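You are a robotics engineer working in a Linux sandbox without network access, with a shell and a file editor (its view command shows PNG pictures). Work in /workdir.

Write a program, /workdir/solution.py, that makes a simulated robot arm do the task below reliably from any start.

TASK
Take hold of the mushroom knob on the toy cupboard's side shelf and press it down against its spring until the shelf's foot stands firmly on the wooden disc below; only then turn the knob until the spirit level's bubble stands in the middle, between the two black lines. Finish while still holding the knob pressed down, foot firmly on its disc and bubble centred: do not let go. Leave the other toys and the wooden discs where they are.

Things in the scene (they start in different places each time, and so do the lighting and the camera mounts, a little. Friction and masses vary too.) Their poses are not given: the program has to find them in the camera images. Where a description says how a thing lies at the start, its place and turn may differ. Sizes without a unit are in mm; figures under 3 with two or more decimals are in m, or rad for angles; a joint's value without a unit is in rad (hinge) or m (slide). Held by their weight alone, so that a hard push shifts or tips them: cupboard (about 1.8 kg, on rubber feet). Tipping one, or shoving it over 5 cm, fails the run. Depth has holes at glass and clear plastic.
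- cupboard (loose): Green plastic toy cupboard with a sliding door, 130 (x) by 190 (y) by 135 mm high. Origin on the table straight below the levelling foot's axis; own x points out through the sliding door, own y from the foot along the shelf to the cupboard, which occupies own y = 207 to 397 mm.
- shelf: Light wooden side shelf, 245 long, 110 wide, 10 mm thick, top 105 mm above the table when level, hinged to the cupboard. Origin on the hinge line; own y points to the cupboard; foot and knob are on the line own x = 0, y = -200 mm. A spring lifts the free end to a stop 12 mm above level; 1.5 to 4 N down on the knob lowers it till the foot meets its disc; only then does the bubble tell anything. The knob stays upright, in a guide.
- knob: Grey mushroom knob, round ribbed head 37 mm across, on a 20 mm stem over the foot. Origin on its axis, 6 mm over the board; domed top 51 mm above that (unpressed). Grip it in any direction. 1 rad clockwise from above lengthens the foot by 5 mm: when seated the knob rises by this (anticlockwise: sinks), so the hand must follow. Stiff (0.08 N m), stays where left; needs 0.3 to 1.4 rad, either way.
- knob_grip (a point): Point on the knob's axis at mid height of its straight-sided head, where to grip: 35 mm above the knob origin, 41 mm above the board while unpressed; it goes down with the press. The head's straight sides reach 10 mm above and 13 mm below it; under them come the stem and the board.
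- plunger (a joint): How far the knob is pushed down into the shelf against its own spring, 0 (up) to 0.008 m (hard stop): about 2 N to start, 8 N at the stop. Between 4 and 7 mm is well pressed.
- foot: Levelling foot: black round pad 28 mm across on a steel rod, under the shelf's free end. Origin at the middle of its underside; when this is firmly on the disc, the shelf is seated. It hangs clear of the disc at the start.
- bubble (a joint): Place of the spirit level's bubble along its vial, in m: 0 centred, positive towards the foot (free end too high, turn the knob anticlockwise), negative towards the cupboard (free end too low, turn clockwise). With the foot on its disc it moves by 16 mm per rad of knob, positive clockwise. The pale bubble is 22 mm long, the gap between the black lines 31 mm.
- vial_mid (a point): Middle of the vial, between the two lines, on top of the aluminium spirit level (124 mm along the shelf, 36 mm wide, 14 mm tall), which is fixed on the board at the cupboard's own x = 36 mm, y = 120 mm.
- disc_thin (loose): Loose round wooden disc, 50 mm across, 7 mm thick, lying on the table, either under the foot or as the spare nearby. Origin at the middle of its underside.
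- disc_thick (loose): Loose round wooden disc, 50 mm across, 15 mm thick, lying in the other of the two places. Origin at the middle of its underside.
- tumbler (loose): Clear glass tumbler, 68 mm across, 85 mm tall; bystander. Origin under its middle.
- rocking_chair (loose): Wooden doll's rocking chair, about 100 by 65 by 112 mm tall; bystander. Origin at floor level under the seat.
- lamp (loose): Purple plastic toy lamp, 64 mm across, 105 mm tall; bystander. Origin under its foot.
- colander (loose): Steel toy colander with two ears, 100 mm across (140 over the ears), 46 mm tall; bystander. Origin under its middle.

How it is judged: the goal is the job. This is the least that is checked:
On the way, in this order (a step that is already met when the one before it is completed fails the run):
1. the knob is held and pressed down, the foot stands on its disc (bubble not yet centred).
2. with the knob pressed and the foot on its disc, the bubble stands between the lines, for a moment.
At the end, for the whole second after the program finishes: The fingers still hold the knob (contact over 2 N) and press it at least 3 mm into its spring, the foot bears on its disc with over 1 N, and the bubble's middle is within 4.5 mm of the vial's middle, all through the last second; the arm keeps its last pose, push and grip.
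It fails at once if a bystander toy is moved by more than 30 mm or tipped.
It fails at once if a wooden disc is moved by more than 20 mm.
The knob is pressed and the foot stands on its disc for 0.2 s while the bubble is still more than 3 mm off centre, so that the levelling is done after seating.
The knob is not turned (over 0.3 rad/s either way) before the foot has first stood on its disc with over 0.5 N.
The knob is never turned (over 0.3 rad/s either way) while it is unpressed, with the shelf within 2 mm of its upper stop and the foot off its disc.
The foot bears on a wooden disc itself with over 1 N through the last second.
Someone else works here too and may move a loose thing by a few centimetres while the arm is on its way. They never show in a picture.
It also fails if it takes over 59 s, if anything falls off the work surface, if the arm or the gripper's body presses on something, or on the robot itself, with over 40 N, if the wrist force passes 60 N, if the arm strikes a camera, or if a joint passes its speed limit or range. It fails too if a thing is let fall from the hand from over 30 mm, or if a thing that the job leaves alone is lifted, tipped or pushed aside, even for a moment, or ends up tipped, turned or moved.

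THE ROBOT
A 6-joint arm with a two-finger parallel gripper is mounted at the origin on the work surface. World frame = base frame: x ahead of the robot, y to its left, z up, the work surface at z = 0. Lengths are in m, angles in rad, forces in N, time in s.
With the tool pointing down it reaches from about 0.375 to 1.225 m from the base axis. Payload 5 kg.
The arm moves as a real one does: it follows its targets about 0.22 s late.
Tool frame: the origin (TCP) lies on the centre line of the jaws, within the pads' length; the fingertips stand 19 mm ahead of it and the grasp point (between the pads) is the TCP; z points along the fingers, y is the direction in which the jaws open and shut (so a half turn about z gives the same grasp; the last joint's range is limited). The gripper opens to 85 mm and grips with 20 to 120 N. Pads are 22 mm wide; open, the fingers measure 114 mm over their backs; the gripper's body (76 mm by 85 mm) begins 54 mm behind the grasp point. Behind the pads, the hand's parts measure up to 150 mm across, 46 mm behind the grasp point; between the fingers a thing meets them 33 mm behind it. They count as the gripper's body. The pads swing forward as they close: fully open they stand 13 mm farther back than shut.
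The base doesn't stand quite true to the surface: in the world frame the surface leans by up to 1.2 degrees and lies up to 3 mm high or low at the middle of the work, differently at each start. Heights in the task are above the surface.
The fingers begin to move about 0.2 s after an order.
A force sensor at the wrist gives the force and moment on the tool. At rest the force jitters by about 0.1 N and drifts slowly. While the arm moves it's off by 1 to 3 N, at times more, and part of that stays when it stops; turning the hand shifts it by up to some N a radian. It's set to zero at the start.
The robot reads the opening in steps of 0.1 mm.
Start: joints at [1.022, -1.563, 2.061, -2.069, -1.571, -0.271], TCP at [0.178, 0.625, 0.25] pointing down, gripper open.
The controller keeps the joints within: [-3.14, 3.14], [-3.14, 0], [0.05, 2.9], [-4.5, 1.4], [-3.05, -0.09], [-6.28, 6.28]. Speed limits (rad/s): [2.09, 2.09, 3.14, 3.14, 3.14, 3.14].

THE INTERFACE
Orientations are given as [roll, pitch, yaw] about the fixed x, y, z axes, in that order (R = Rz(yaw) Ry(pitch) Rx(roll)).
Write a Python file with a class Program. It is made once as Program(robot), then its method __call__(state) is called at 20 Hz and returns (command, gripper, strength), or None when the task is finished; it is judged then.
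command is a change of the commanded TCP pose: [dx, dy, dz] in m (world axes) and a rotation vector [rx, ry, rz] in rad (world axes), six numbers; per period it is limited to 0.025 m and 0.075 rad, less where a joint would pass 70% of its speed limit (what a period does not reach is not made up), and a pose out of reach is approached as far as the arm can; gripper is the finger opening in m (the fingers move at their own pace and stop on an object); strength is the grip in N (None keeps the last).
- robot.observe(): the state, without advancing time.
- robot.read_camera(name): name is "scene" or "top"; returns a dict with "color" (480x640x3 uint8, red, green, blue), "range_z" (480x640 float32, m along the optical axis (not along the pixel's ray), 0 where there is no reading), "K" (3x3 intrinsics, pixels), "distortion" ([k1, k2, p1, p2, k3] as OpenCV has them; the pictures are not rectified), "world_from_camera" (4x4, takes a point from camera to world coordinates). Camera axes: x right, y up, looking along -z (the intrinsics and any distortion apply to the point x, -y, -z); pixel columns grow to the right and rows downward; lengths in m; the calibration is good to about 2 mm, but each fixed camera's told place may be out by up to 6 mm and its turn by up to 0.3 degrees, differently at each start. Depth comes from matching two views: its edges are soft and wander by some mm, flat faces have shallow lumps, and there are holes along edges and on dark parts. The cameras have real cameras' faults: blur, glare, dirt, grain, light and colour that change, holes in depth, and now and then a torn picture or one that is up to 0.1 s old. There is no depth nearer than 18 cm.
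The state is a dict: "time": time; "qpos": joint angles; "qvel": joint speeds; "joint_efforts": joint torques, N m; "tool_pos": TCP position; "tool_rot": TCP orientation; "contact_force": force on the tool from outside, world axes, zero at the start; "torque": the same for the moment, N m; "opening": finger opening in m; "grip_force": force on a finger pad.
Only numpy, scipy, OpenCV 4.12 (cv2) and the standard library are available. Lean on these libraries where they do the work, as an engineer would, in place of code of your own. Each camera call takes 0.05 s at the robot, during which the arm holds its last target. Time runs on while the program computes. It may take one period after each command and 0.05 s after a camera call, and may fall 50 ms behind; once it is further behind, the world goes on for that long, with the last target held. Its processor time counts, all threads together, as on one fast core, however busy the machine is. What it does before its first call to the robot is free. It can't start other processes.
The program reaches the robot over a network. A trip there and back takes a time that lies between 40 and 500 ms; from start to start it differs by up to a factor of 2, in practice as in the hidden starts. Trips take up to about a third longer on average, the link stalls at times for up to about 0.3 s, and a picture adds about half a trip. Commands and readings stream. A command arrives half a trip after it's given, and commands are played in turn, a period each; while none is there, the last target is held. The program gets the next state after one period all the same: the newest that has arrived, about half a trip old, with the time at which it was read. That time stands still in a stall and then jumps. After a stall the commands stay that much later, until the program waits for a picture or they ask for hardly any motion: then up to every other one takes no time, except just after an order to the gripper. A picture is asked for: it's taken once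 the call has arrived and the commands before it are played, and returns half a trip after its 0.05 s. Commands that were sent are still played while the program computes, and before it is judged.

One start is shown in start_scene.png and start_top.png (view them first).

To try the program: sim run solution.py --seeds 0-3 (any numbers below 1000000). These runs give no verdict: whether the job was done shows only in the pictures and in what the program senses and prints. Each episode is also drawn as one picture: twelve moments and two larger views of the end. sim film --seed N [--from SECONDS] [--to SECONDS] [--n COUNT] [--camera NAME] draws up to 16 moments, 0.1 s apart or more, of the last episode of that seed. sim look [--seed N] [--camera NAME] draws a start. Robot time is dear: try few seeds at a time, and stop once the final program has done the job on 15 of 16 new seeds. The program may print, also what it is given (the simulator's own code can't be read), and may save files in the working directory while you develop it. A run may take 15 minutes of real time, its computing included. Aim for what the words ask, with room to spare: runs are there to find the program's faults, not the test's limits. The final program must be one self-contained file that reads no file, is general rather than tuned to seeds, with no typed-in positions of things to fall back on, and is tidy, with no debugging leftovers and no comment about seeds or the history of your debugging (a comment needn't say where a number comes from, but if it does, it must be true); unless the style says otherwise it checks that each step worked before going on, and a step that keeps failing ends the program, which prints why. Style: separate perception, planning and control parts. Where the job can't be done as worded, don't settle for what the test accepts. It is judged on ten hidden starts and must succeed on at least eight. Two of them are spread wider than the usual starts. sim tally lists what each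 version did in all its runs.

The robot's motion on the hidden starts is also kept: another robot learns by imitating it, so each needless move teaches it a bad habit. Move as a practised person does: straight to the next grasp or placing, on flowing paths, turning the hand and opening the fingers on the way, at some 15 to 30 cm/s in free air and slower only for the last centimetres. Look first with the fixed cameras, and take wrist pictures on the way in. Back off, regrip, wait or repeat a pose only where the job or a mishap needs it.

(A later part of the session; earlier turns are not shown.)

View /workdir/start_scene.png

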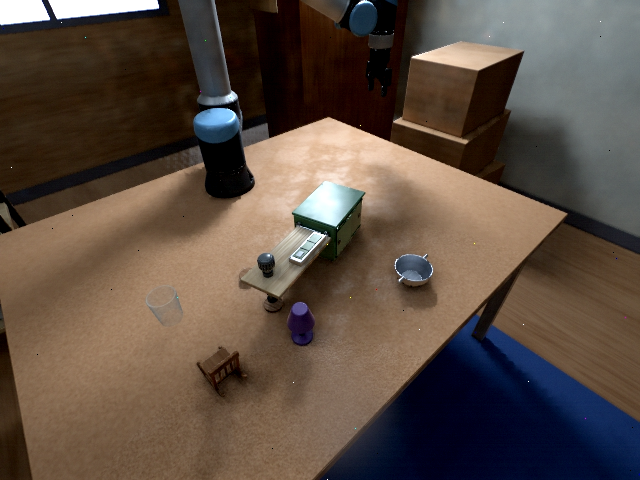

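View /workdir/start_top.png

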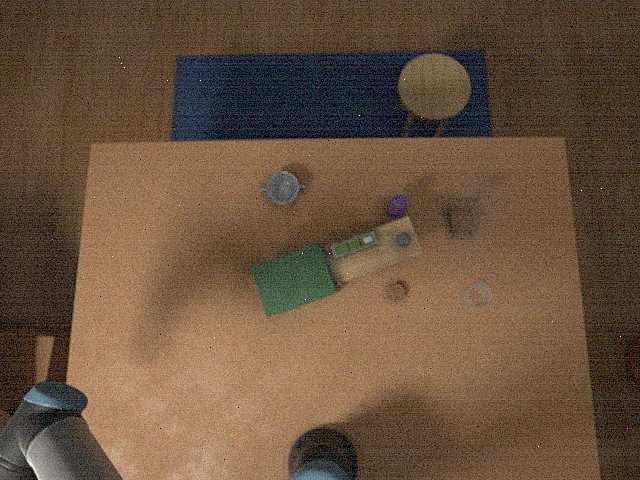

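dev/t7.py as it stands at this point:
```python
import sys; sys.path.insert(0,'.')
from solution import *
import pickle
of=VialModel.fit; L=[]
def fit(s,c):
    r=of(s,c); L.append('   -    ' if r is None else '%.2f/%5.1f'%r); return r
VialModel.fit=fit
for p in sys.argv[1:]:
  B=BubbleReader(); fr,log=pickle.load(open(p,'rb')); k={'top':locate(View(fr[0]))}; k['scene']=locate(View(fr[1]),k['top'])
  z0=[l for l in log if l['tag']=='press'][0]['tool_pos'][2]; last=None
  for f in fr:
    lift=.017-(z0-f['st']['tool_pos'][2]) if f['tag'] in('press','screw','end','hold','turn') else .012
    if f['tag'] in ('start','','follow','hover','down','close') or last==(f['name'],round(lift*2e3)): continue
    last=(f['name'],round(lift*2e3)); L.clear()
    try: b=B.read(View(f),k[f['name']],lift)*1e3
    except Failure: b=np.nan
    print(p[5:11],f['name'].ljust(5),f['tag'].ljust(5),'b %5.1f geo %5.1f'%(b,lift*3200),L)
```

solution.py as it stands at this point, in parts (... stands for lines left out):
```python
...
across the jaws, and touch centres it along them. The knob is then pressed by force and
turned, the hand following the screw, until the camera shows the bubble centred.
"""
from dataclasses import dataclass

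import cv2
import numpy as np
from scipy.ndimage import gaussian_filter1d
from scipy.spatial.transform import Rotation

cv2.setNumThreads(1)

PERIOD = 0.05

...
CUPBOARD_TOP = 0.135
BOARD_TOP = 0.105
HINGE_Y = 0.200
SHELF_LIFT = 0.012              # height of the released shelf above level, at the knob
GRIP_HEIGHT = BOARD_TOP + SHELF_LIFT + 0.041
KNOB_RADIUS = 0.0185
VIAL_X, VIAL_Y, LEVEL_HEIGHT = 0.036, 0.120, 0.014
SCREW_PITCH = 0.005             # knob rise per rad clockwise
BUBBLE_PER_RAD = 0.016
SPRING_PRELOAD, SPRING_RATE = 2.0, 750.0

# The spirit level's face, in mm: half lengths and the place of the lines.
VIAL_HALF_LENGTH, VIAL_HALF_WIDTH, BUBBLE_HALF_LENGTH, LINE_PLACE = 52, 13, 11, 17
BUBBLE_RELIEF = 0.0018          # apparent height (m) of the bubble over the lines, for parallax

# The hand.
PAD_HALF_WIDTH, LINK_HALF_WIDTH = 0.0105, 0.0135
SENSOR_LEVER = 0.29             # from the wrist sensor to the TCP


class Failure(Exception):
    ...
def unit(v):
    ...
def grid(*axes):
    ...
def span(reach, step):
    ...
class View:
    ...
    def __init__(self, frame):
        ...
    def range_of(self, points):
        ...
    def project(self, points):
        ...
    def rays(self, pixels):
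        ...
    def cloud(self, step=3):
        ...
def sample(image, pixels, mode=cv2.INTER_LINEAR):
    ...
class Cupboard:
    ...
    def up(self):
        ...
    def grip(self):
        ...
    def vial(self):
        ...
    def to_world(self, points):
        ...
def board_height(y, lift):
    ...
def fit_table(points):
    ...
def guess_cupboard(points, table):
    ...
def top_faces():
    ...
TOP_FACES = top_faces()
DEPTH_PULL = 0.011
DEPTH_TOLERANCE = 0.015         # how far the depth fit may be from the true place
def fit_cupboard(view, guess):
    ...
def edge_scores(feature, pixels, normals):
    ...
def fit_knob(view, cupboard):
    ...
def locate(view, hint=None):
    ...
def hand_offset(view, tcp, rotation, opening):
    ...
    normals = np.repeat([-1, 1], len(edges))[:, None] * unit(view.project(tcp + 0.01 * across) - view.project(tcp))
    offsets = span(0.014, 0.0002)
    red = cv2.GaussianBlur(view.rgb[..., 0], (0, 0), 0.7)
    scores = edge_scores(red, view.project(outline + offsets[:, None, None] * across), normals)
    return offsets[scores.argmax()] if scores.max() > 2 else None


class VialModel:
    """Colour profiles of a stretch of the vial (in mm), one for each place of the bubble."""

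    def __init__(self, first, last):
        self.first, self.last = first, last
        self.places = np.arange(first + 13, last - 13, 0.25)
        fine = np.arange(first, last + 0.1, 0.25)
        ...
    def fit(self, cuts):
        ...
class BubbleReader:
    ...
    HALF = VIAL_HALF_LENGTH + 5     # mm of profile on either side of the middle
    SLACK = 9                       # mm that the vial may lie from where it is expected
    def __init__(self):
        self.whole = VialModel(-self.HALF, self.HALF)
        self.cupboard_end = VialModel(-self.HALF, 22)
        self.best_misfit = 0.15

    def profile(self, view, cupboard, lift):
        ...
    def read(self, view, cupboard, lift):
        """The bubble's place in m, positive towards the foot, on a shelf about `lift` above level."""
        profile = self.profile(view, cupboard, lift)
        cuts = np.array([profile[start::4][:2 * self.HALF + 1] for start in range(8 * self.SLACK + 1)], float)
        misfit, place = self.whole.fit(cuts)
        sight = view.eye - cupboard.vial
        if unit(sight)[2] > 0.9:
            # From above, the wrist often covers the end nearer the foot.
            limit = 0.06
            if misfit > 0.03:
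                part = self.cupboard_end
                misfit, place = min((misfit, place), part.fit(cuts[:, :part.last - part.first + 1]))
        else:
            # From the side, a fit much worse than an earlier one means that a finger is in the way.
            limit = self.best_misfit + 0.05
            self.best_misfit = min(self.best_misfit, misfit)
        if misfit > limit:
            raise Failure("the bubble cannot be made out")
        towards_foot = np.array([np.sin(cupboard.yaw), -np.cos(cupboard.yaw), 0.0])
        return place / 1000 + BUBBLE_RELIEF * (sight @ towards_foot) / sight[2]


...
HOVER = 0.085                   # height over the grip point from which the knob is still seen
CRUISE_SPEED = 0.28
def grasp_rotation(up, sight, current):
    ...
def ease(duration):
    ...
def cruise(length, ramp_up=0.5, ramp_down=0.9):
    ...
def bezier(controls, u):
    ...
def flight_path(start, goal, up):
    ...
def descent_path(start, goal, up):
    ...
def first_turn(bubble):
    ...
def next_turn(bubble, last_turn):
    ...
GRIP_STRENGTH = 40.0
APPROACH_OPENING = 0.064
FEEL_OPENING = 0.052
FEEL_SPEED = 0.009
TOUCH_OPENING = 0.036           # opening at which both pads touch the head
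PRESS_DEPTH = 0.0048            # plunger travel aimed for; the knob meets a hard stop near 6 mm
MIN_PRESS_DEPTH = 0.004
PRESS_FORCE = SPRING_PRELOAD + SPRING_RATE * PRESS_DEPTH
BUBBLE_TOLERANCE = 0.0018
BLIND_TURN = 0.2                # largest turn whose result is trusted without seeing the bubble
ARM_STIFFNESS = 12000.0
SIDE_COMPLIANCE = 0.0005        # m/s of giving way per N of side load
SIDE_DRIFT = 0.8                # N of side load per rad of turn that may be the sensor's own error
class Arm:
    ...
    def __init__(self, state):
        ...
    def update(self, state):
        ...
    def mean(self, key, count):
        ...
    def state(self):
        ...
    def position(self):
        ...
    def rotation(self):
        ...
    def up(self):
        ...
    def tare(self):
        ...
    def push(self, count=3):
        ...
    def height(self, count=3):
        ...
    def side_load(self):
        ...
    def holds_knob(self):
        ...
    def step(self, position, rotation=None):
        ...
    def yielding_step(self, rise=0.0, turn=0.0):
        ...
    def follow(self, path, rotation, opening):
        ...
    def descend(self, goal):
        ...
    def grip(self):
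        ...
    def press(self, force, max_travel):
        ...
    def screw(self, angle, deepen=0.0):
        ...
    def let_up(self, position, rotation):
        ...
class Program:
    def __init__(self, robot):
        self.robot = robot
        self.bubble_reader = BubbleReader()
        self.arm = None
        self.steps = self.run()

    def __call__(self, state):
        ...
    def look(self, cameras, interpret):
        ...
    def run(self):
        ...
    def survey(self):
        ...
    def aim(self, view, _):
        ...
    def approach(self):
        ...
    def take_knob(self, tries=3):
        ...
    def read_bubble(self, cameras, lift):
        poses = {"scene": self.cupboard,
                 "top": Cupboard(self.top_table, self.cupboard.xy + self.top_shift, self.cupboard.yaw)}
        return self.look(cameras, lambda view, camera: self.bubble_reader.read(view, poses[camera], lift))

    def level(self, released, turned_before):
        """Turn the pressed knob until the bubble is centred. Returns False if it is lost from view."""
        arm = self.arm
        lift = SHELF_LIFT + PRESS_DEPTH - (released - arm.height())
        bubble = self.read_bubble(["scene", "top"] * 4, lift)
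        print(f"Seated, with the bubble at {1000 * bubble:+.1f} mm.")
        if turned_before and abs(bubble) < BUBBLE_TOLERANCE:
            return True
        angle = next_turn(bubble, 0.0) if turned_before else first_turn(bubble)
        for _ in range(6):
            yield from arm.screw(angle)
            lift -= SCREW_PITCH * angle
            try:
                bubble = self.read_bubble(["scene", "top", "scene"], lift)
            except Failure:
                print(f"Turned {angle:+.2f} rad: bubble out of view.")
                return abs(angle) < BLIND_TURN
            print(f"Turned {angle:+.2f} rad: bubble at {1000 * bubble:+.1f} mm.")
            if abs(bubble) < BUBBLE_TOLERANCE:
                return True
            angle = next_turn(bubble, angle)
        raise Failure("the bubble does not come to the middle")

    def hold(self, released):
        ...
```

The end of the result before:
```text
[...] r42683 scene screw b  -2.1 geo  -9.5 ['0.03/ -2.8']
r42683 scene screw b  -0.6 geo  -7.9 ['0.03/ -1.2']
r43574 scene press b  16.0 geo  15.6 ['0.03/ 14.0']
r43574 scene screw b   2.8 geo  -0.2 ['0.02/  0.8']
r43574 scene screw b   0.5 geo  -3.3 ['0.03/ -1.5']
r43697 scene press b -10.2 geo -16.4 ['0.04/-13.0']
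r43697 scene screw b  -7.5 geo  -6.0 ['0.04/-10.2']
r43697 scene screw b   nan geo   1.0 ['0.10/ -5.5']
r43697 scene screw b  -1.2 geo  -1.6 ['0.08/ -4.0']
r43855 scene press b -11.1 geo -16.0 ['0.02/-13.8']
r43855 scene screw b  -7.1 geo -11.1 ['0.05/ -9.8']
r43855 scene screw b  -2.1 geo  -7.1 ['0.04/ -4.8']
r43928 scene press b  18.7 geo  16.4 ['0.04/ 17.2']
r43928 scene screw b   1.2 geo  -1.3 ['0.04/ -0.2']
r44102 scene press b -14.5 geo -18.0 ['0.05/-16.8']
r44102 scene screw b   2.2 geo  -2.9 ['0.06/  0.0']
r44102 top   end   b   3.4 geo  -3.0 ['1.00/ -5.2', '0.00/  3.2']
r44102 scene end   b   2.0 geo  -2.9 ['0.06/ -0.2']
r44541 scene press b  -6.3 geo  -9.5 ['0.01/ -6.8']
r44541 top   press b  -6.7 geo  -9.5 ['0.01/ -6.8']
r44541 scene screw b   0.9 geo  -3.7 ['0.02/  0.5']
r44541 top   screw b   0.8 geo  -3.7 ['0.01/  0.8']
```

```bash
cd /workdir; python3 - <<'E'
s=open('solution.py').read()
def rep(a,b):
    global s
    assert s.count(a)==1,a
    s=s.replace(a,b)
rep('''        self.best_misfit = 0.15
''','''        self.reset()

    def reset(self):
        """Forget how well earlier pictures fitted."""
        self.best_misfit = 0.15
''')
rep('''        bubble = self.read_bubble(["scene", "top"] * 4, lift)
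''','''        self.bubble_reader.reset()
        bubble = self.read_bubble(["scene", "top"] * 4, lift)
''')
rep("limit = 0.06\n","limit = 0.065\n")
open('solution.py','w').write(s)
E
cat solution.py dev/wrap.py > dev/w.py; sim run dev/w.py --seeds 41;  sim run dev/w.py --seeds 50; sim run dev/w.py --seeds 53
```

```text
seed 41: ran (26.3 s, 0.14 s of it while the program computed)
  peaks (forces smoothed over 0.04 s; joint_speed as a share of its limit): {'wrist_N': 5.67, 'joint_speed': 0.24}
  printed:
    aim t=3.9 moved [ 0.2  0.1 -0. ] [-6.4  2.5 -4.6] corr [-4.7  4.1 -4.7] yaw 43 [0.6   0.05  0.169]
    Seated, with the bubble at -10.2 mm.
    Turned -0.57 rad: bubble at +15.1 mm.
    Turned +0.75 rad: bubble at -14.2 mm.
    Turned -0.71 rad: bubble out of view.
    The hand hides the bubble: taking a new grip.
    Seated, with the bubble at -0.4 mm.
    Done: holding the knob down with 5.3 N.
    DONE t=24.9
    grip 17.0s side max 4.6 push -0.4..2.0 xy moved 1.2 | press 17.0s side max 1.1 push 1.1..5.6 xy moved 0.8 | screw 6.5s side max 1.3 push 4.4..7.0 xy moved 0.0 | 10 pics r38515.pkl
seed 41 drawn, picture: /workdir/pics/film_34_41.png
1 run
seed 50: ran (17.49 s, 0.15 s of it while the program computed)
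  peaks (forces smoothed over 0.04 s; joint_speed as a share of its limit): {'wrist_N': 6.73, 'joint_speed': 0.27}
  printed:
    aim t=4.1 moved [ 0.3 -0.1 -0. ] [ 1.3 -0.3  3.5] corr [-2.2 -4.6  3.5] yaw 42 [ 0.545 -0.007  0.157]
    Seated, with the bubble at -10.0 mm.
    Turned -0.56 rad: bubble at -7.0 mm.
    Turned -0.43 rad: bubble at +3.3 mm.
    Turned +0.16 rad: bubble at -1.7 mm.
    Done: holding the knob down with 5.5 N.
    DONE t=16.1
    grip 2.2s side max 4.6 push -0.2..1.7 xy moved 1.9 | press 3.0s side max 1.7 push 1.6..5.6 xy moved 1.1 | screw 5.0s side max 3.8 push 4.4..6.7 xy moved 1.6 | 7 pics r43697.pkl
seed 50 drawn, picture: /workdir/pics/film_35_50.png
1 run
seed 53: ran (17.77 s, 0.11 s of it while the program computed)
  peaks (forces smoothed over 0.04 s; joint_speed as a share of its limit): {'wrist_N': 5.73, 'joint_speed': 0.28}
  printed:
    aim t=4.1 moved [-0.1 -0.7  0. ] [ 0.1 -6.  -1.9] corr [-0.1 -6.3 -1.9] yaw 31 [0.495 0.015 0.163]
    Seated, with the bubble at -6.8 mm.
    Turned -0.36 rad: bubble at -5.3 mm.
    Turned -0.33 rad: bubble at +3.9 mm.
    Turned +0.20 rad: bubble at -0.8 mm.
    Done: holding the knob down with 5.3 N.
    DONE t=16.3
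    grip 2.2s side max 4.7 push -0.1..1.7 xy moved 2.3 | press 3.1s side max 1.2 push 1.5..5.3 xy moved 1.0 | screw 5.1s side max 1.1 push 4.0..6.3 xy moved 0.3 | 8 pics r43855.pkl
seed 53 drawn, picture: /workdir/pics/film_36_53.png
1 run
```

```bash
cd /workdir; cat > dev/v6.py <<'E'
import sys; sys.path.insert(0,'.')
from solution import *
import pickle
B=BubbleReader(); W=B.whole; rows=[]
for p in sys.argv[1:]:
  fr,log=pickle.load(open(p,'rb')); k={'top':locate(View(fr[0]))}; k['scene']=locate(View(fr[1]),k['top'])
  h=[f for f in fr if f['tag']=='follow'][-1]; c0=k['scene']; v=View(h); k['scene']=fit_knob(v,fit_cupboard(v,c0)); print(p,np.degrees([k['top'].yaw,c0.yaw,k['scene'].yaw]))
  z0=[l for l in log if l['tag']=='press'][0]['tool_pos'][2]; ims=[]; y0=None
  for f in [f for f in fr if f['tag'] in('press','screw','end') and f['name']=='scene'][:4]:
    c=k[f['name']]; v=View(f); lift=.0168-(z0-f['st']['tool_pos'][2]); y0=y0 or f['st']['tool_rot'][2]
    profile=B.profile(v,c,lift)
    cuts = np.array([profile[start::4][:2 * B.HALF + 1] for start in range(8 * B.SLACK + 1)], float); m=cuts.mean(1, keepdims=True); cuts-=m
    share=(np.tensordot(W.bases, cuts, (2, 1)) ** 2).sum((1, 3))/(cuts ** 2).sum((1, 2)); pl,cut=np.unravel_index(share.argmax(), share.shape)
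    fit=W.designs[pl]@np.linalg.lstsq(W.designs[pl], cuts[cut], rcond=None)[0]+m[cut]
    im=np.full((135,460,3),255,np.uint8)
    for ch,col in enumerate([(0,0,255),(0,160,0),(255,0,0)]):
        cv2.polylines(im,[np.c_[np.arange(115)*4,133-(cuts[cut]+m[cut])[:,ch]/2].astype(np.int32)],False,col,2); cv2.polylines(im,[np.c_[np.arange(115)*4,133-fit[:,ch]/2].astype(np.int32)],False,col,1)
    x,y=np.meshgrid(VIAL_X+np.arange(-100,100)/4000,VIAL_Y-(np.arange(460)/4-57+cut/4-9)/1000,indexing='ij')
    face=sample(v.rgb,v.project(c.to_world(np.dstack([x,y,board_height(y,lift)+LEVEL_HEIGHT]))),cv2.INTER_NEAREST)[...,::-1].astype(np.uint8)
    cv2.putText(im,'%s raw %.2f c %.1f mis %.3f'%(p[5:11],W.places[pl],cut/4-9,1-share.max()),(5,20),0,.6,(0,0,0),2); ims.append(np.vstack([face,im]))
  rows.append(np.hstack((ims+[ims[0]*0]*4)[:4]))
cv2.imwrite('dev/v.png',np.vstack(rows))
E
python3 dev/v6.py data/r38515.pkl data/r43697.pkl data/r43855.pkl
```

View /workdir/dev/v.png

```text
data/r38515.pkl [41.96954628 41.39658849 42.54250408]
data/r43697.pkl [41.94661831 40.22774493 41.94661831]
data/r43855.pkl [31.69311633 32.83903192 30.54720074]
```

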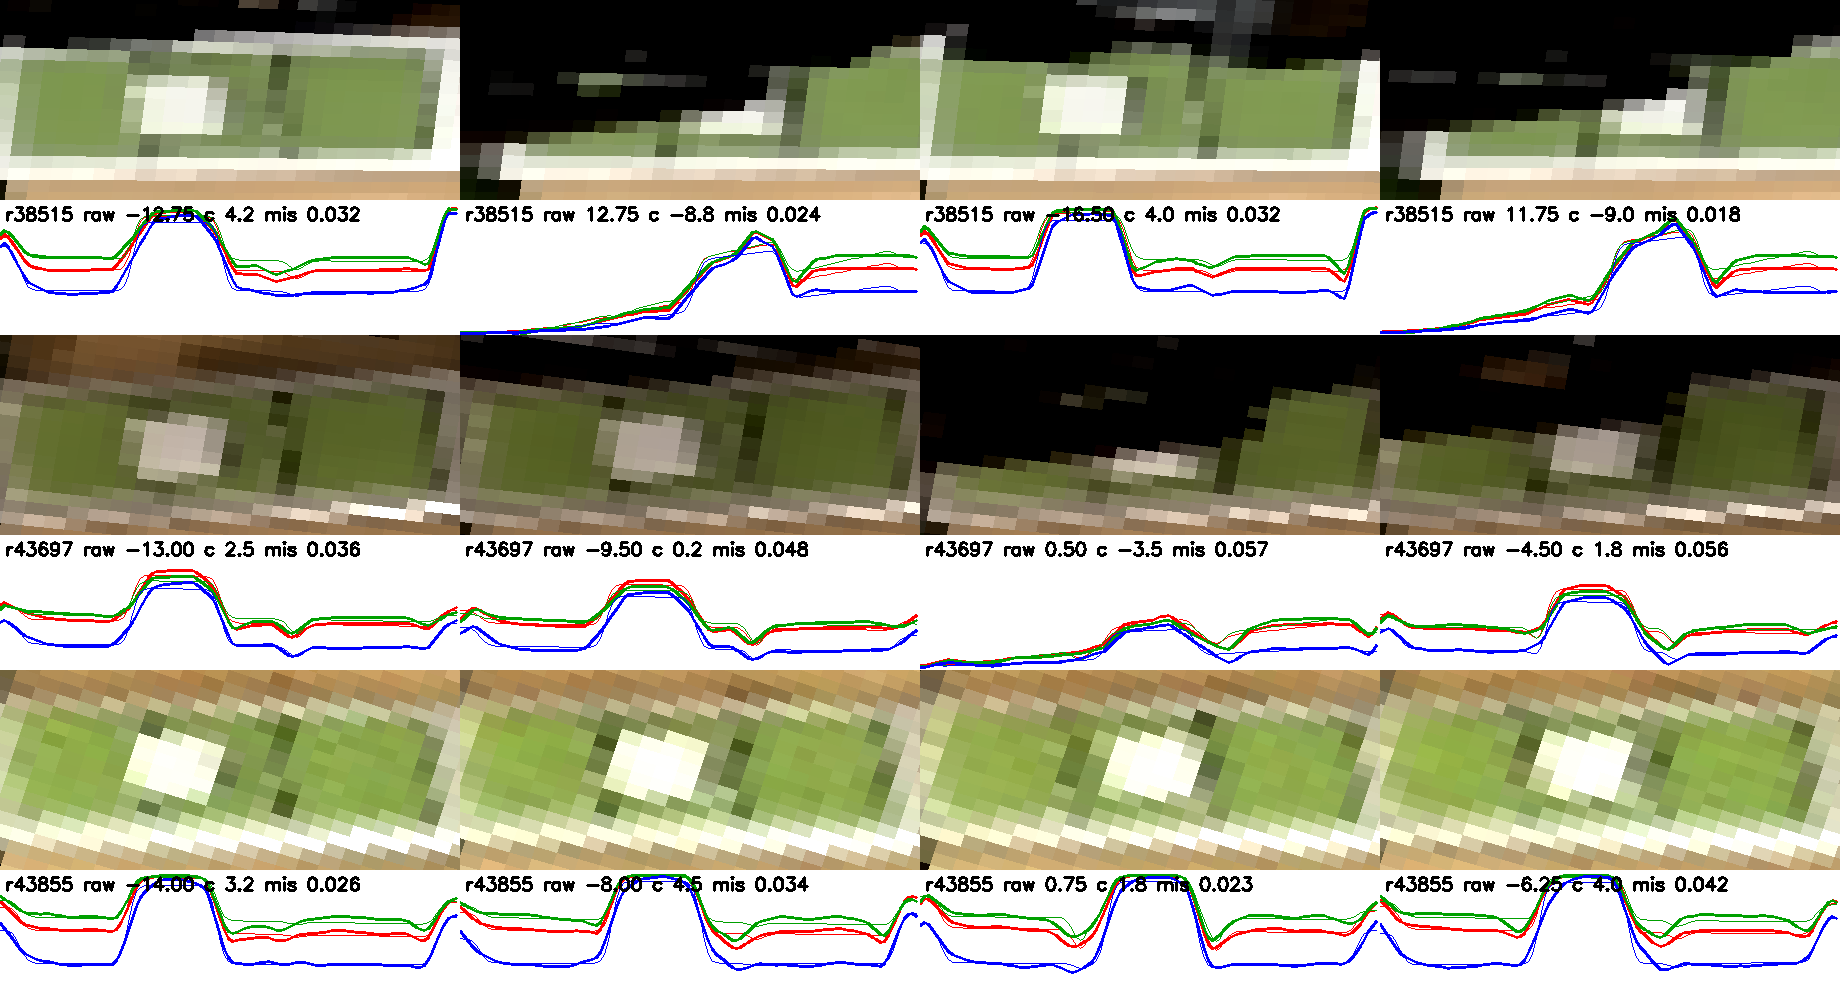

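```bash
cd /workdir; cp solution.py dev/sol_old.py; python3 - <<'E'
s=open('solution.py').read()
def rep(a,b):
    global s
    assert s.count(a)==1,a
    s=s.replace(a,b)
def between(a,b,new):
    global s
    i=s.index(a); j=s.index(b,i) if b else len(s); s=s[:i]+new+s[j:]
between("class VialModel","# ------",'''def vial_face(view, cupboard, lift, along):
    """The vial straightened out: colour and greenness, one row per mm across it."""
    x, y = np.meshgrid(VIAL_X + span(VIAL_HALF_WIDTH + 4 + VIAL_SLACK, 1) / 1000, VIAL_Y - along / 1000, indexing="ij")
    points = cupboard.to_world(np.dstack([x, y, board_height(y, lift) + LEVEL_HEIGHT]))
    face = sample(view.rgb, view.project(points))
    green = face @ np.float32([-0.65, 1, -0.35])
    rows = np.percentile(green[:, abs(along) < 42], 75, axis=1)
    window = np.where(abs(span(VIAL_HALF_WIDTH + 4, 1)) <= VIAL_HALF_WIDTH, 1.0, -1.0)
    first = np.correlate(rows, window).argmax() + 4
    inside = slice(first, first + 2 * VIAL_HALF_WIDTH + 1)
    return face[inside], green[inside], np.percentile(rows[inside], 75)


def find_bubble(view, cupboard, lift):
    """The bubble's place in m, positive towards the foot, on a shelf about `lift` above level."""
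    along, across = span(66, 0.5), span(VIAL_HALF_WIDTH, 1)
    line_gone = 17                  # samples; a closing this long wipes out a line
    face, green, full_green = vial_face(view, cupboard, lift, along)
    if full_green < 4:
        raise Failure("the vial is not in view")

    bright = face[..., 1]
    lineless = grey_closing(bright, size=(1, line_gone))
    clear = lineless[:, abs(along) <= 28].min(1) > 0.45 * np.median(bright[green > 0.7 * full_green])
    lane = clear & (abs(across) <= 6)
    if lane.sum() < 4:
        raise Failure("a finger hides the bubble")

    # The lines are wider than the bubble, so a part of each always shows.
    darkness = gaussian_filter1d((lineless - bright)[clear & (abs(across) <= 11)].mean(0), 2)
    middles = span(VIAL_SLACK, 0.1)
    middle = middles[sum(np.interp(middles + side * LINE_PLACE, along, darkness) for side in (-1, 1)).argmax()]

    blue = face[lane, :, 2].mean(0)
    liquid = np.median(blue[abs(along - middle) < 45])
    slope = gaussian_filter1d(np.maximum(blue, liquid), 4, order=1)
    places = middle + span(39, 0.1)
    rise = np.interp(places - BUBBLE_HALF_LENGTH, along, slope)
    fall = -np.interp(places + BUBBLE_HALF_LENGTH, along, slope)
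    sharpness = np.sqrt(np.maximum(rise, 0) * np.maximum(fall, 0))
    place = places[sharpness.argmax()]

    around = (along > min(place, middle) - 23) & (along < max(place, middle) + 23) & (abs(along - middle) < 44)
    flanks = grey_closing(green[lane].mean(0), size=line_gone)[around & (abs(along - place) > 19)]
    if sharpness.max() < 0.6 or flanks.min() < 0.3 * full_green:
        raise Failure("the bubble cannot be made out")
    sight = view.eye - cupboard.vial
    towards_foot = np.array([np.sin(cupboard.yaw), -np.cos(cupboard.yaw), 0.0])
    return (place - middle) / 1000 + BUBBLE_RELIEF * (sight @ towards_foot) / sight[2]


''')
rep("import gaussian_filter1d","import gaussian_filter1d, grey_closing")
rep("""# The spirit level's face, in mm: half lengths and the place of the lines.
VIAL_HALF_LENGTH, VIAL_HALF_WIDTH, BUBBLE_HALF_LENGTH, LINE_PLACE = 52, 13, 11, 17
""","""# The spirit level's face, in mm.
VIAL_HALF_WIDTH, BUBBLE_HALF_LENGTH, LINE_PLACE = 13, 11, 17
VIAL_SLACK = 9                  # how far the vial may lie from where it is expected
""")
rep("        self.bubble_reader = BubbleReader()\n","")
rep("        self.bubble_reader.reset()\n","")
rep("self.bubble_reader.read(","find_bubble(")
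rep("BUBBLE_RELIEF = 0.0018 ","BUBBLE_RELIEF = 0.0000 ")
open('solution.py','w').write(s)
E
cat > dev/t7.py <<'E'
import sys; sys.path.insert(0,'.')
import pickle
D={}
exec(open('solution.py').read().replace("    if sharpness.max() < 0.6","    D.update(c=middle,sh=sharpness.max(),fl=flanks.min()/full_green,g=full_green,n=lane.sum(),raw=place-middle,ln=min(np.interp([middle-17,middle+17],along,darkness)))\n    if sharpness.max() < 0.6"))
rng=np.random.default_rng(0)
for p in sys.argv[1:]:
  fr,log=pickle.load(open(p,'rb')); k={'top':locate(View(fr[0]))}; k['scene']=locate(View(fr[1]),k['top'])
  z0=[l for l in log if l['tag']=='press'][0]['tool_pos'][2]; last=None;y0=None
  c=k['scene']; s=View(fr[1]).eye-c.vial; print(p[5:11],'factor %.2f'%(s@[np.sin(c.yaw),-np.cos(c.yaw),0]/s[2]))
  for f in fr:
    if f['tag'] not in('press','screw','end','hold','turn'): continue
    lift=.017-(z0-f['st']['tool_pos'][2]); y0=y0 or f['st']['tool_rot'][2]; th=f['st']['tool_rot'][2]-y0
    if last==(f['name'],round(th*30)): continue
    last=(f['name'],round(th*30)); v=View(f); c=k[f['name']]; bs=[]
    for i in range(8,-1,-1):
      D.clear()
      try: bs.append(find_bubble(v,Cupboard(c.table,c.xy+rng.uniform(-.003,.003,2)*(i>0),c.yaw+rng.uniform(-.025,.025)*(i>0)),lift)*1e3)
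      except Failure: bs.append(np.nan)
    ok=[b for b in bs if b==b] or [0]
    print('   ',f['name'].ljust(5),'th %5.2f b %5.1f  b+16th %5.1f spread %.1f fails %d'%(th,bs[-1],bs[-1]+16*th,np.ptp(ok),np.isnan(bs).sum()),' '.join('%s %.1f'%i for i in D.items()))
E
python3 dev/t7.py data/[qr]*.pkl
```

```text
q4091. factor 1.31
    scene th  0.00 b  12.5  b+16th  12.5 spread 0.5 fails 0 c 0.5 sh 8.6 fl 0.8 g 49.5 n 13.0 raw 12.5 ln 3.4
    top   th  0.00 b   nan  b+16th   nan spread 0.0 fails 9 c -2.0 sh 3.5 fl 0.0 g 22.6 n 13.0 raw 13.9 ln 0.5
    scene th  0.50 b   3.5  b+16th  11.5 spread 0.5 fails 0 c 1.0 sh 5.9 fl 0.8 g 47.9 n 13.0 raw 3.5 ln 21.8
    top   th  0.50 b   nan  b+16th   nan spread 0.0 fails 9 c -1.5 sh 5.3 fl 0.1 g 20.6 n 13.0 raw 6.0 ln 0.6
r37769 factor 1.04
    scene th  0.00 b  13.0  b+16th  13.0 spread 0.5 fails 0 c -0.5 sh 10.0 fl 0.9 g 54.6 n 13.0 raw 13.0 ln 15.8
    scene th  0.78 b   1.0  b+16th  13.5 spread 0.5 fails 0 c 0.5 sh 10.0 fl 0.7 g 53.7 n 13.0 raw 1.0 ln 40.0
    scene th  0.91 b  -0.5  b+16th  14.0 spread 0.5 fails 0 c 0.5 sh 10.1 fl 0.7 g 53.7 n 13.0 raw -0.5 ln 43.4
    top   th  0.91 b   1.0  b+16th  15.5 spread 0.5 fails 0 c 2.5 sh 7.8 fl 0.8 g 23.8 n 13.0 raw 1.0 ln 14.5
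    scene th  0.91 b  -0.5  b+16th  14.0 spread 0.5 fails 0 c 0.5 sh 9.8 fl 0.7 g 54.0 n 13.0 raw -0.5 ln 43.9
r38515 factor 1.44
    scene th  0.00 b  -8.5  b+16th  -8.5 spread 0.5 fails 0 c -0.0 sh 7.3 fl 0.7 g 41.0 n 13.0 raw -8.5 ln 4.1
    scene th -0.57 b   1.5  b+16th  -7.6 spread 0.5 fails 0 c 1.0 sh 5.0 fl 1.0 g 28.4 n 5.0 raw 1.5 ln 14.7
    scene th  0.18 b -14.0  b+16th -11.1 spread 0.5 fails 0 c 1.0 sh 9.6 fl 0.8 g 41.2 n 13.0 raw -14.0 ln 3.3
    scene th -0.52 b   1.0  b+16th  -7.4 spread 0.5 fails 0 c 1.0 sh 6.8 fl 1.0 g 29.7 n 6.0 raw 1.0 ln 18.3
    top   th -0.52 b   nan  b+16th   nan spread 0.0 fails 9 c 1.5 sh 0.4 fl -0.2 g 18.6 n 13.0 raw -15.0 ln 1.1
    scene th -0.52 b   0.0  b+16th  -8.4 spread 0.5 fails 0 c 1.0 sh 6.6 fl 1.0 g 29.1 n 6.0 raw 0.0 ln 20.4
    scene th  0.00 b  -0.5  b+16th  -0.5 spread 0.5 fails 0 c -0.0 sh 9.7 fl 0.6 g 40.8 n 13.0 raw -0.5 ln 18.7
r38687 factor 0.94
    scene th  0.00 b  13.0  b+16th  13.0 spread 0.5 fails 0 c -0.5 sh 11.2 fl 0.8 g 53.0 n 13.0 raw 13.0 ln 14.2
    scene th  0.90 b  -1.5  b+16th  12.9 spread 0.5 fails 0 c 0.5 sh 11.1 fl 0.6 g 53.2 n 13.0 raw -1.5 ln 46.5
    top   th  0.90 b   0.5  b+16th  14.9 spread 0.5 fails 0 c 1.0 sh 8.3 fl 0.8 g 32.8 n 13.0 raw 0.5 ln 26.9
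    scene th  0.90 b  -1.0  b+16th  13.4 spread 0.5 fails 0 c 0.5 sh 12.4 fl 0.6 g 47.6 n 13.0 raw -1.0 ln 44.7
r38831 factor 0.03
    scene th  0.00 b  10.5  b+16th  10.5 spread 0.5 fails 0 c -1.0 sh 10.8 fl 0.9 g 34.6 n 13.0 raw 10.5 ln 8.7
    scene th  0.64 b  -0.5  b+16th   9.7 spread 0.5 fails 0 c -0.5 sh 11.1 fl 0.7 g 33.9 n 13.0 raw -0.5 ln 37.0
    top   th  0.64 b  -0.5  b+16th   9.7 spread 0.4 fails 0 c -0.0 sh 4.5 fl 0.9 g 35.9 n 13.0 raw -0.5 ln 23.1
    scene th  0.64 b   0.0  b+16th  10.2 spread 0.5 fails 0 c -0.5 sh 10.8 fl 0.7 g 33.9 n 13.0 raw 0.0 ln 36.8
r40540 factor 1.34
    scene th  0.00 b  10.0  b+16th  10.0 spread 0.5 fails 0 c -0.0 sh 6.5 fl 0.8 g 49.2 n 13.0 raw 10.0 ln 9.4
    scene th  0.58 b   1.5  b+16th  10.8 spread 0.5 fails 0 c -0.0 sh 7.0 fl 0.6 g 50.1 n 13.0 raw 1.5 ln 31.6
    scene th  0.70 b   0.5  b+16th  11.7 spread 0.5 fails 0 c -0.0 sh 6.1 fl 0.7 g 50.6 n 13.0 raw 0.5 ln 29.6
    top   th  0.70 b   2.5  b+16th  13.7 spread 0.5 fails 0 c -0.0 sh 5.2 fl 0.7 g 18.4 n 13.0 raw 2.5 ln 10.6
    scene th  0.70 b   0.7  b+16th  11.9 spread 0.6 fails 0 c -0.0 sh 6.1 fl 0.7 g 51.0 n 13.0 raw 0.7 ln 29.3
r40601 factor 1.32
    scene th  0.00 b  17.0  b+16th  17.0 spread 0.5 fails 0 c 1.0 sh 9.0 fl 0.8 g 34.3 n 13.0 raw 17.0 ln 9.6
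    scene th  0.45 b   9.5  b+16th  16.7 spread 0.5 fails 0 c 1.0 sh 8.8 fl 0.8 g 33.0 n 13.0 raw 9.5 ln 8.5
    scene th  1.18 b   nan  b+16th   nan spread 0.0 fails 9 
    top   th  1.18 b   nan  b+16th   nan spread 0.0 fails 9 c 1.0 sh 7.9 fl -0.2 g 23.4 n 13.0 raw 1.0 ln 4.2
r40788 factor 1.09
    scene th  0.00 b  -4.5  b+16th  -4.5 spread 0.0 fails 0 c 2.0 sh 7.8 fl 0.4 g 23.5 n 13.0 raw -4.5 ln 16.1
    scene th -0.27 b   0.0  b+16th  -4.3 spread 0.5 fails 0 c 2.5 sh 7.1 fl 0.6 g 22.4 n 13.0 raw 0.0 ln 24.4
r40916 factor 1.30
    scene th  0.00 b  13.5  b+16th  13.5 spread 0.5 fails 0 c -2.0 sh 6.6 fl 0.9 g 49.9 n 13.0 raw 13.5 ln 9.9
    scene th  0.78 b   1.0  b+16th  13.5 spread 0.5 fails 0 c -1.0 sh 6.4 fl 0.8 g 47.4 n 13.0 raw 1.0 ln 32.8
    top   th  0.78 b   nan  b+16th   nan spread 0.0 fails 9 c -0.5 sh 5.5 fl 0.2 g 20.9 n 13.0 raw 3.0 ln 5.7
    scene th  0.78 b   1.5  b+16th  14.0 spread 0.0 fails 0 c -1.5 sh 6.5 fl 0.9 g 46.9 n 13.0 raw 1.5 ln 27.3
r41380 factor 0.26
    scene th  0.00 b  -7.5  b+16th  -7.5 spread 0.5 fails 0 c 1.0 sh 7.5 fl 0.9 g 24.6 n 13.0 raw -7.5 ln 2.0
    scene th -0.42 b   1.5  b+16th  -5.3 spread 0.5 fails 0 c 1.5 sh 7.5 fl 0.7 g 26.5 n 13.0 raw 1.5 ln 22.0
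    scene th -0.30 b  -0.5  b+16th  -5.3 spread 0.0 fails 0 c 1.5 sh 7.6 fl 0.7 g 24.1 n 13.0 raw -0.5 ln 18.7
r41756 factor 1.02
    scene th  0.00 b  10.0  b+16th  10.0 spread 0.0 fails 0 c -1.5 sh 10.4 fl 0.8 g 44.4 n 13.0 raw 10.0 ln 6.6
    scene th  0.69 b  -1.0  b+16th  10.1 spread 0.5 fails 0 c -1.0 sh 10.3 fl 0.7 g 44.9 n 13.0 raw -1.0 ln 36.2
r42171 factor 1.40
    scene th  0.00 b   8.5  b+16th   8.5 spread 0.0 fails 0 c -0.5 sh 8.3 fl 0.8 g 55.9 n 13.0 raw 8.5 ln 11.1
    scene th  0.59 b  -0.5  b+16th   9.0 spread 0.0 fails 0 c -1.0 sh 8.8 fl 0.7 g 56.5 n 13.0 raw -0.5 ln 35.0
    scene th  0.72 b  -1.5  b+16th  10.1 spread 0.0 fails 0 c -0.5 sh 8.5 fl 0.6 g 56.7 n 13.0 raw -1.5 ln 31.4
r42683 factor 0.38
    scene th  0.00 b -10.5  b+16th -10.5 spread 0.5 fails 0 c 2.0 sh 7.0 fl 0.9 g 45.2 n 13.0 raw -10.5 ln 8.5
    scene th -0.65 b   3.0  b+16th  -7.3 spread 0.5 fails 0 c 2.5 sh 6.6 fl 0.9 g 42.8 n 13.0 raw 3.0 ln 44.8
    scene th -0.48 b  -2.5  b+16th -10.1 spread 0.5 fails 0 c 2.0 sh 6.9 fl 0.8 g 44.3 n 13.0 raw -2.5 ln 45.0
    scene th -0.59 b  -0.5  b+16th -10.0 spread 0.5 fails 0 c 2.0 sh 6.9 fl 0.8 g 44.3 n 13.0 raw -0.5 ln 42.6
r43574 factor 1.11
    scene th  0.00 b  15.5  b+16th  15.5 spread 0.0 fails 0 c -0.5 sh 8.1 fl 0.8 g 30.9 n 13.0 raw 15.5 ln 9.3
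    scene th  1.00 b   2.0  b+16th  18.0 spread 0.5 fails 0 c 0.5 sh 8.0 fl 0.8 g 30.5 n 13.0 raw 2.0 ln 19.3
    scene th  1.19 b  -0.5  b+16th  18.5 spread 0.5 fails 0 c -0.0 sh 7.7 fl 0.7 g 30.2 n 13.0 raw -0.5 ln 23.5
r43697 factor 1.55
    scene th  0.00 b -10.5  b+16th -10.5 spread 0.0 fails 0 c -0.0 sh 6.8 fl 0.7 g 28.8 n 13.0 raw -10.5 ln 2.8
    scene th -0.56 b  -8.0  b+16th -16.9 spread 0.5 fails 0 c -1.5 sh 5.6 fl 0.6 g 27.0 n 13.0 raw -8.0 ln 4.7
    scene th -0.99 b  -1.0  b+16th -16.9 spread 0.5 fails 0 c -1.5 sh 4.4 fl 0.4 g 22.9 n 7.0 raw -1.0 ln 5.8
    scene th -0.83 b  -1.0  b+16th -14.3 spread 0.5 fails 0 c -1.5 sh 5.9 fl 0.5 g 25.2 n 11.0 raw -1.0 ln 10.1
r43855 factor 1.50
    scene th  0.00 b -11.0  b+16th -11.0 spread 0.5 fails 0 c 2.5 sh 10.0 fl 0.8 g 51.2 n 13.0 raw -11.0 ln 7.9
    top   th  0.00 b  -7.5  b+16th  -7.5 spread 0.5 fails 0 c 1.0 sh 9.2 fl 0.9 g 32.8 n 13.0 raw -7.5 ln 2.0
    scene th -0.36 b  -3.5  b+16th  -9.3 spread 0.5 fails 0 c 2.5 sh 9.7 fl 0.6 g 51.6 n 13.0 raw -3.5 ln 20.0
    scene th -0.70 b   2.0  b+16th  -9.2 spread 0.5 fails 0 c 3.0 sh 10.0 fl 0.8 g 49.4 n 13.0 raw 2.0 ln 16.1
    scene th -0.50 b  -2.0  b+16th -10.1 spread 0.0 fails 0 c 2.0 sh 9.3 fl 0.7 g 53.5 n 13.0 raw -2.0 ln 14.0
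r43928 factor 0.80
    scene th  0.00 b  17.0  b+16th  17.0 spread 0.5 fails 0 c -0.0 sh 7.7 fl 0.8 g 37.7 n 13.0 raw 17.0 ln 9.0
    scene th  1.15 b   0.0  b+16th  18.4 spread 0.5 fails 0 c 0.5 sh 8.2 fl 0.7 g 40.1 n 13.0 raw 0.0 ln 32.0
r44102 factor 1.25
    scene th  0.00 b -14.5  b+16th -14.5 spread 0.5 fails 0 c -0.5 sh 8.3 fl 0.8 g 47.6 n 13.0 raw -14.5 ln 13.9
    scene th -0.95 b   0.5  b+16th -14.7 spread 0.5 fails 0 c -0.0 sh 8.7 fl 0.7 g 48.7 n 13.0 raw 0.5 ln 34.1
    top   th -0.95 b   2.5  b+16th -12.7 spread 0.5 fails 0 c 1.0 sh 9.6 fl 0.9 g 26.9 n 13.0 raw 2.5 ln 16.2
    scene th -0.95 b   0.5  b+16th -14.8 spread 0.5 fails 0 c -0.0 sh 8.6 fl 0.7 g 48.9 n 13.0 raw 0.5 ln 35.3
r44541 factor 0.25
    scene th  0.00 b  -7.5  b+16th  -7.5 spread 0.5 fails 0 c -1.0 sh 4.0 fl 0.8 g 14.3 n 13.0 raw -7.5 ln 2.3
    top   th -0.00 b  -6.0  b+16th  -6.0 spread 0.5 fails 0 c 1.0 sh 8.2 fl 0.8 g 25.9 n 13.0 raw -6.0 ln 6.1
    scene th -0.37 b   0.5  b+16th  -5.5 spread 0.5 fails 0 c -1.0 sh 3.9 fl 0.7 g 14.4 n 13.0 raw 0.5 ln 13.7
    top   th -0.37 b   1.0  b+16th  -5.0 spread 0.0 fails 0 c 1.5 sh 8.0 fl 0.8 g 25.7 n 13.0 raw 1.0 ln 23.6
```

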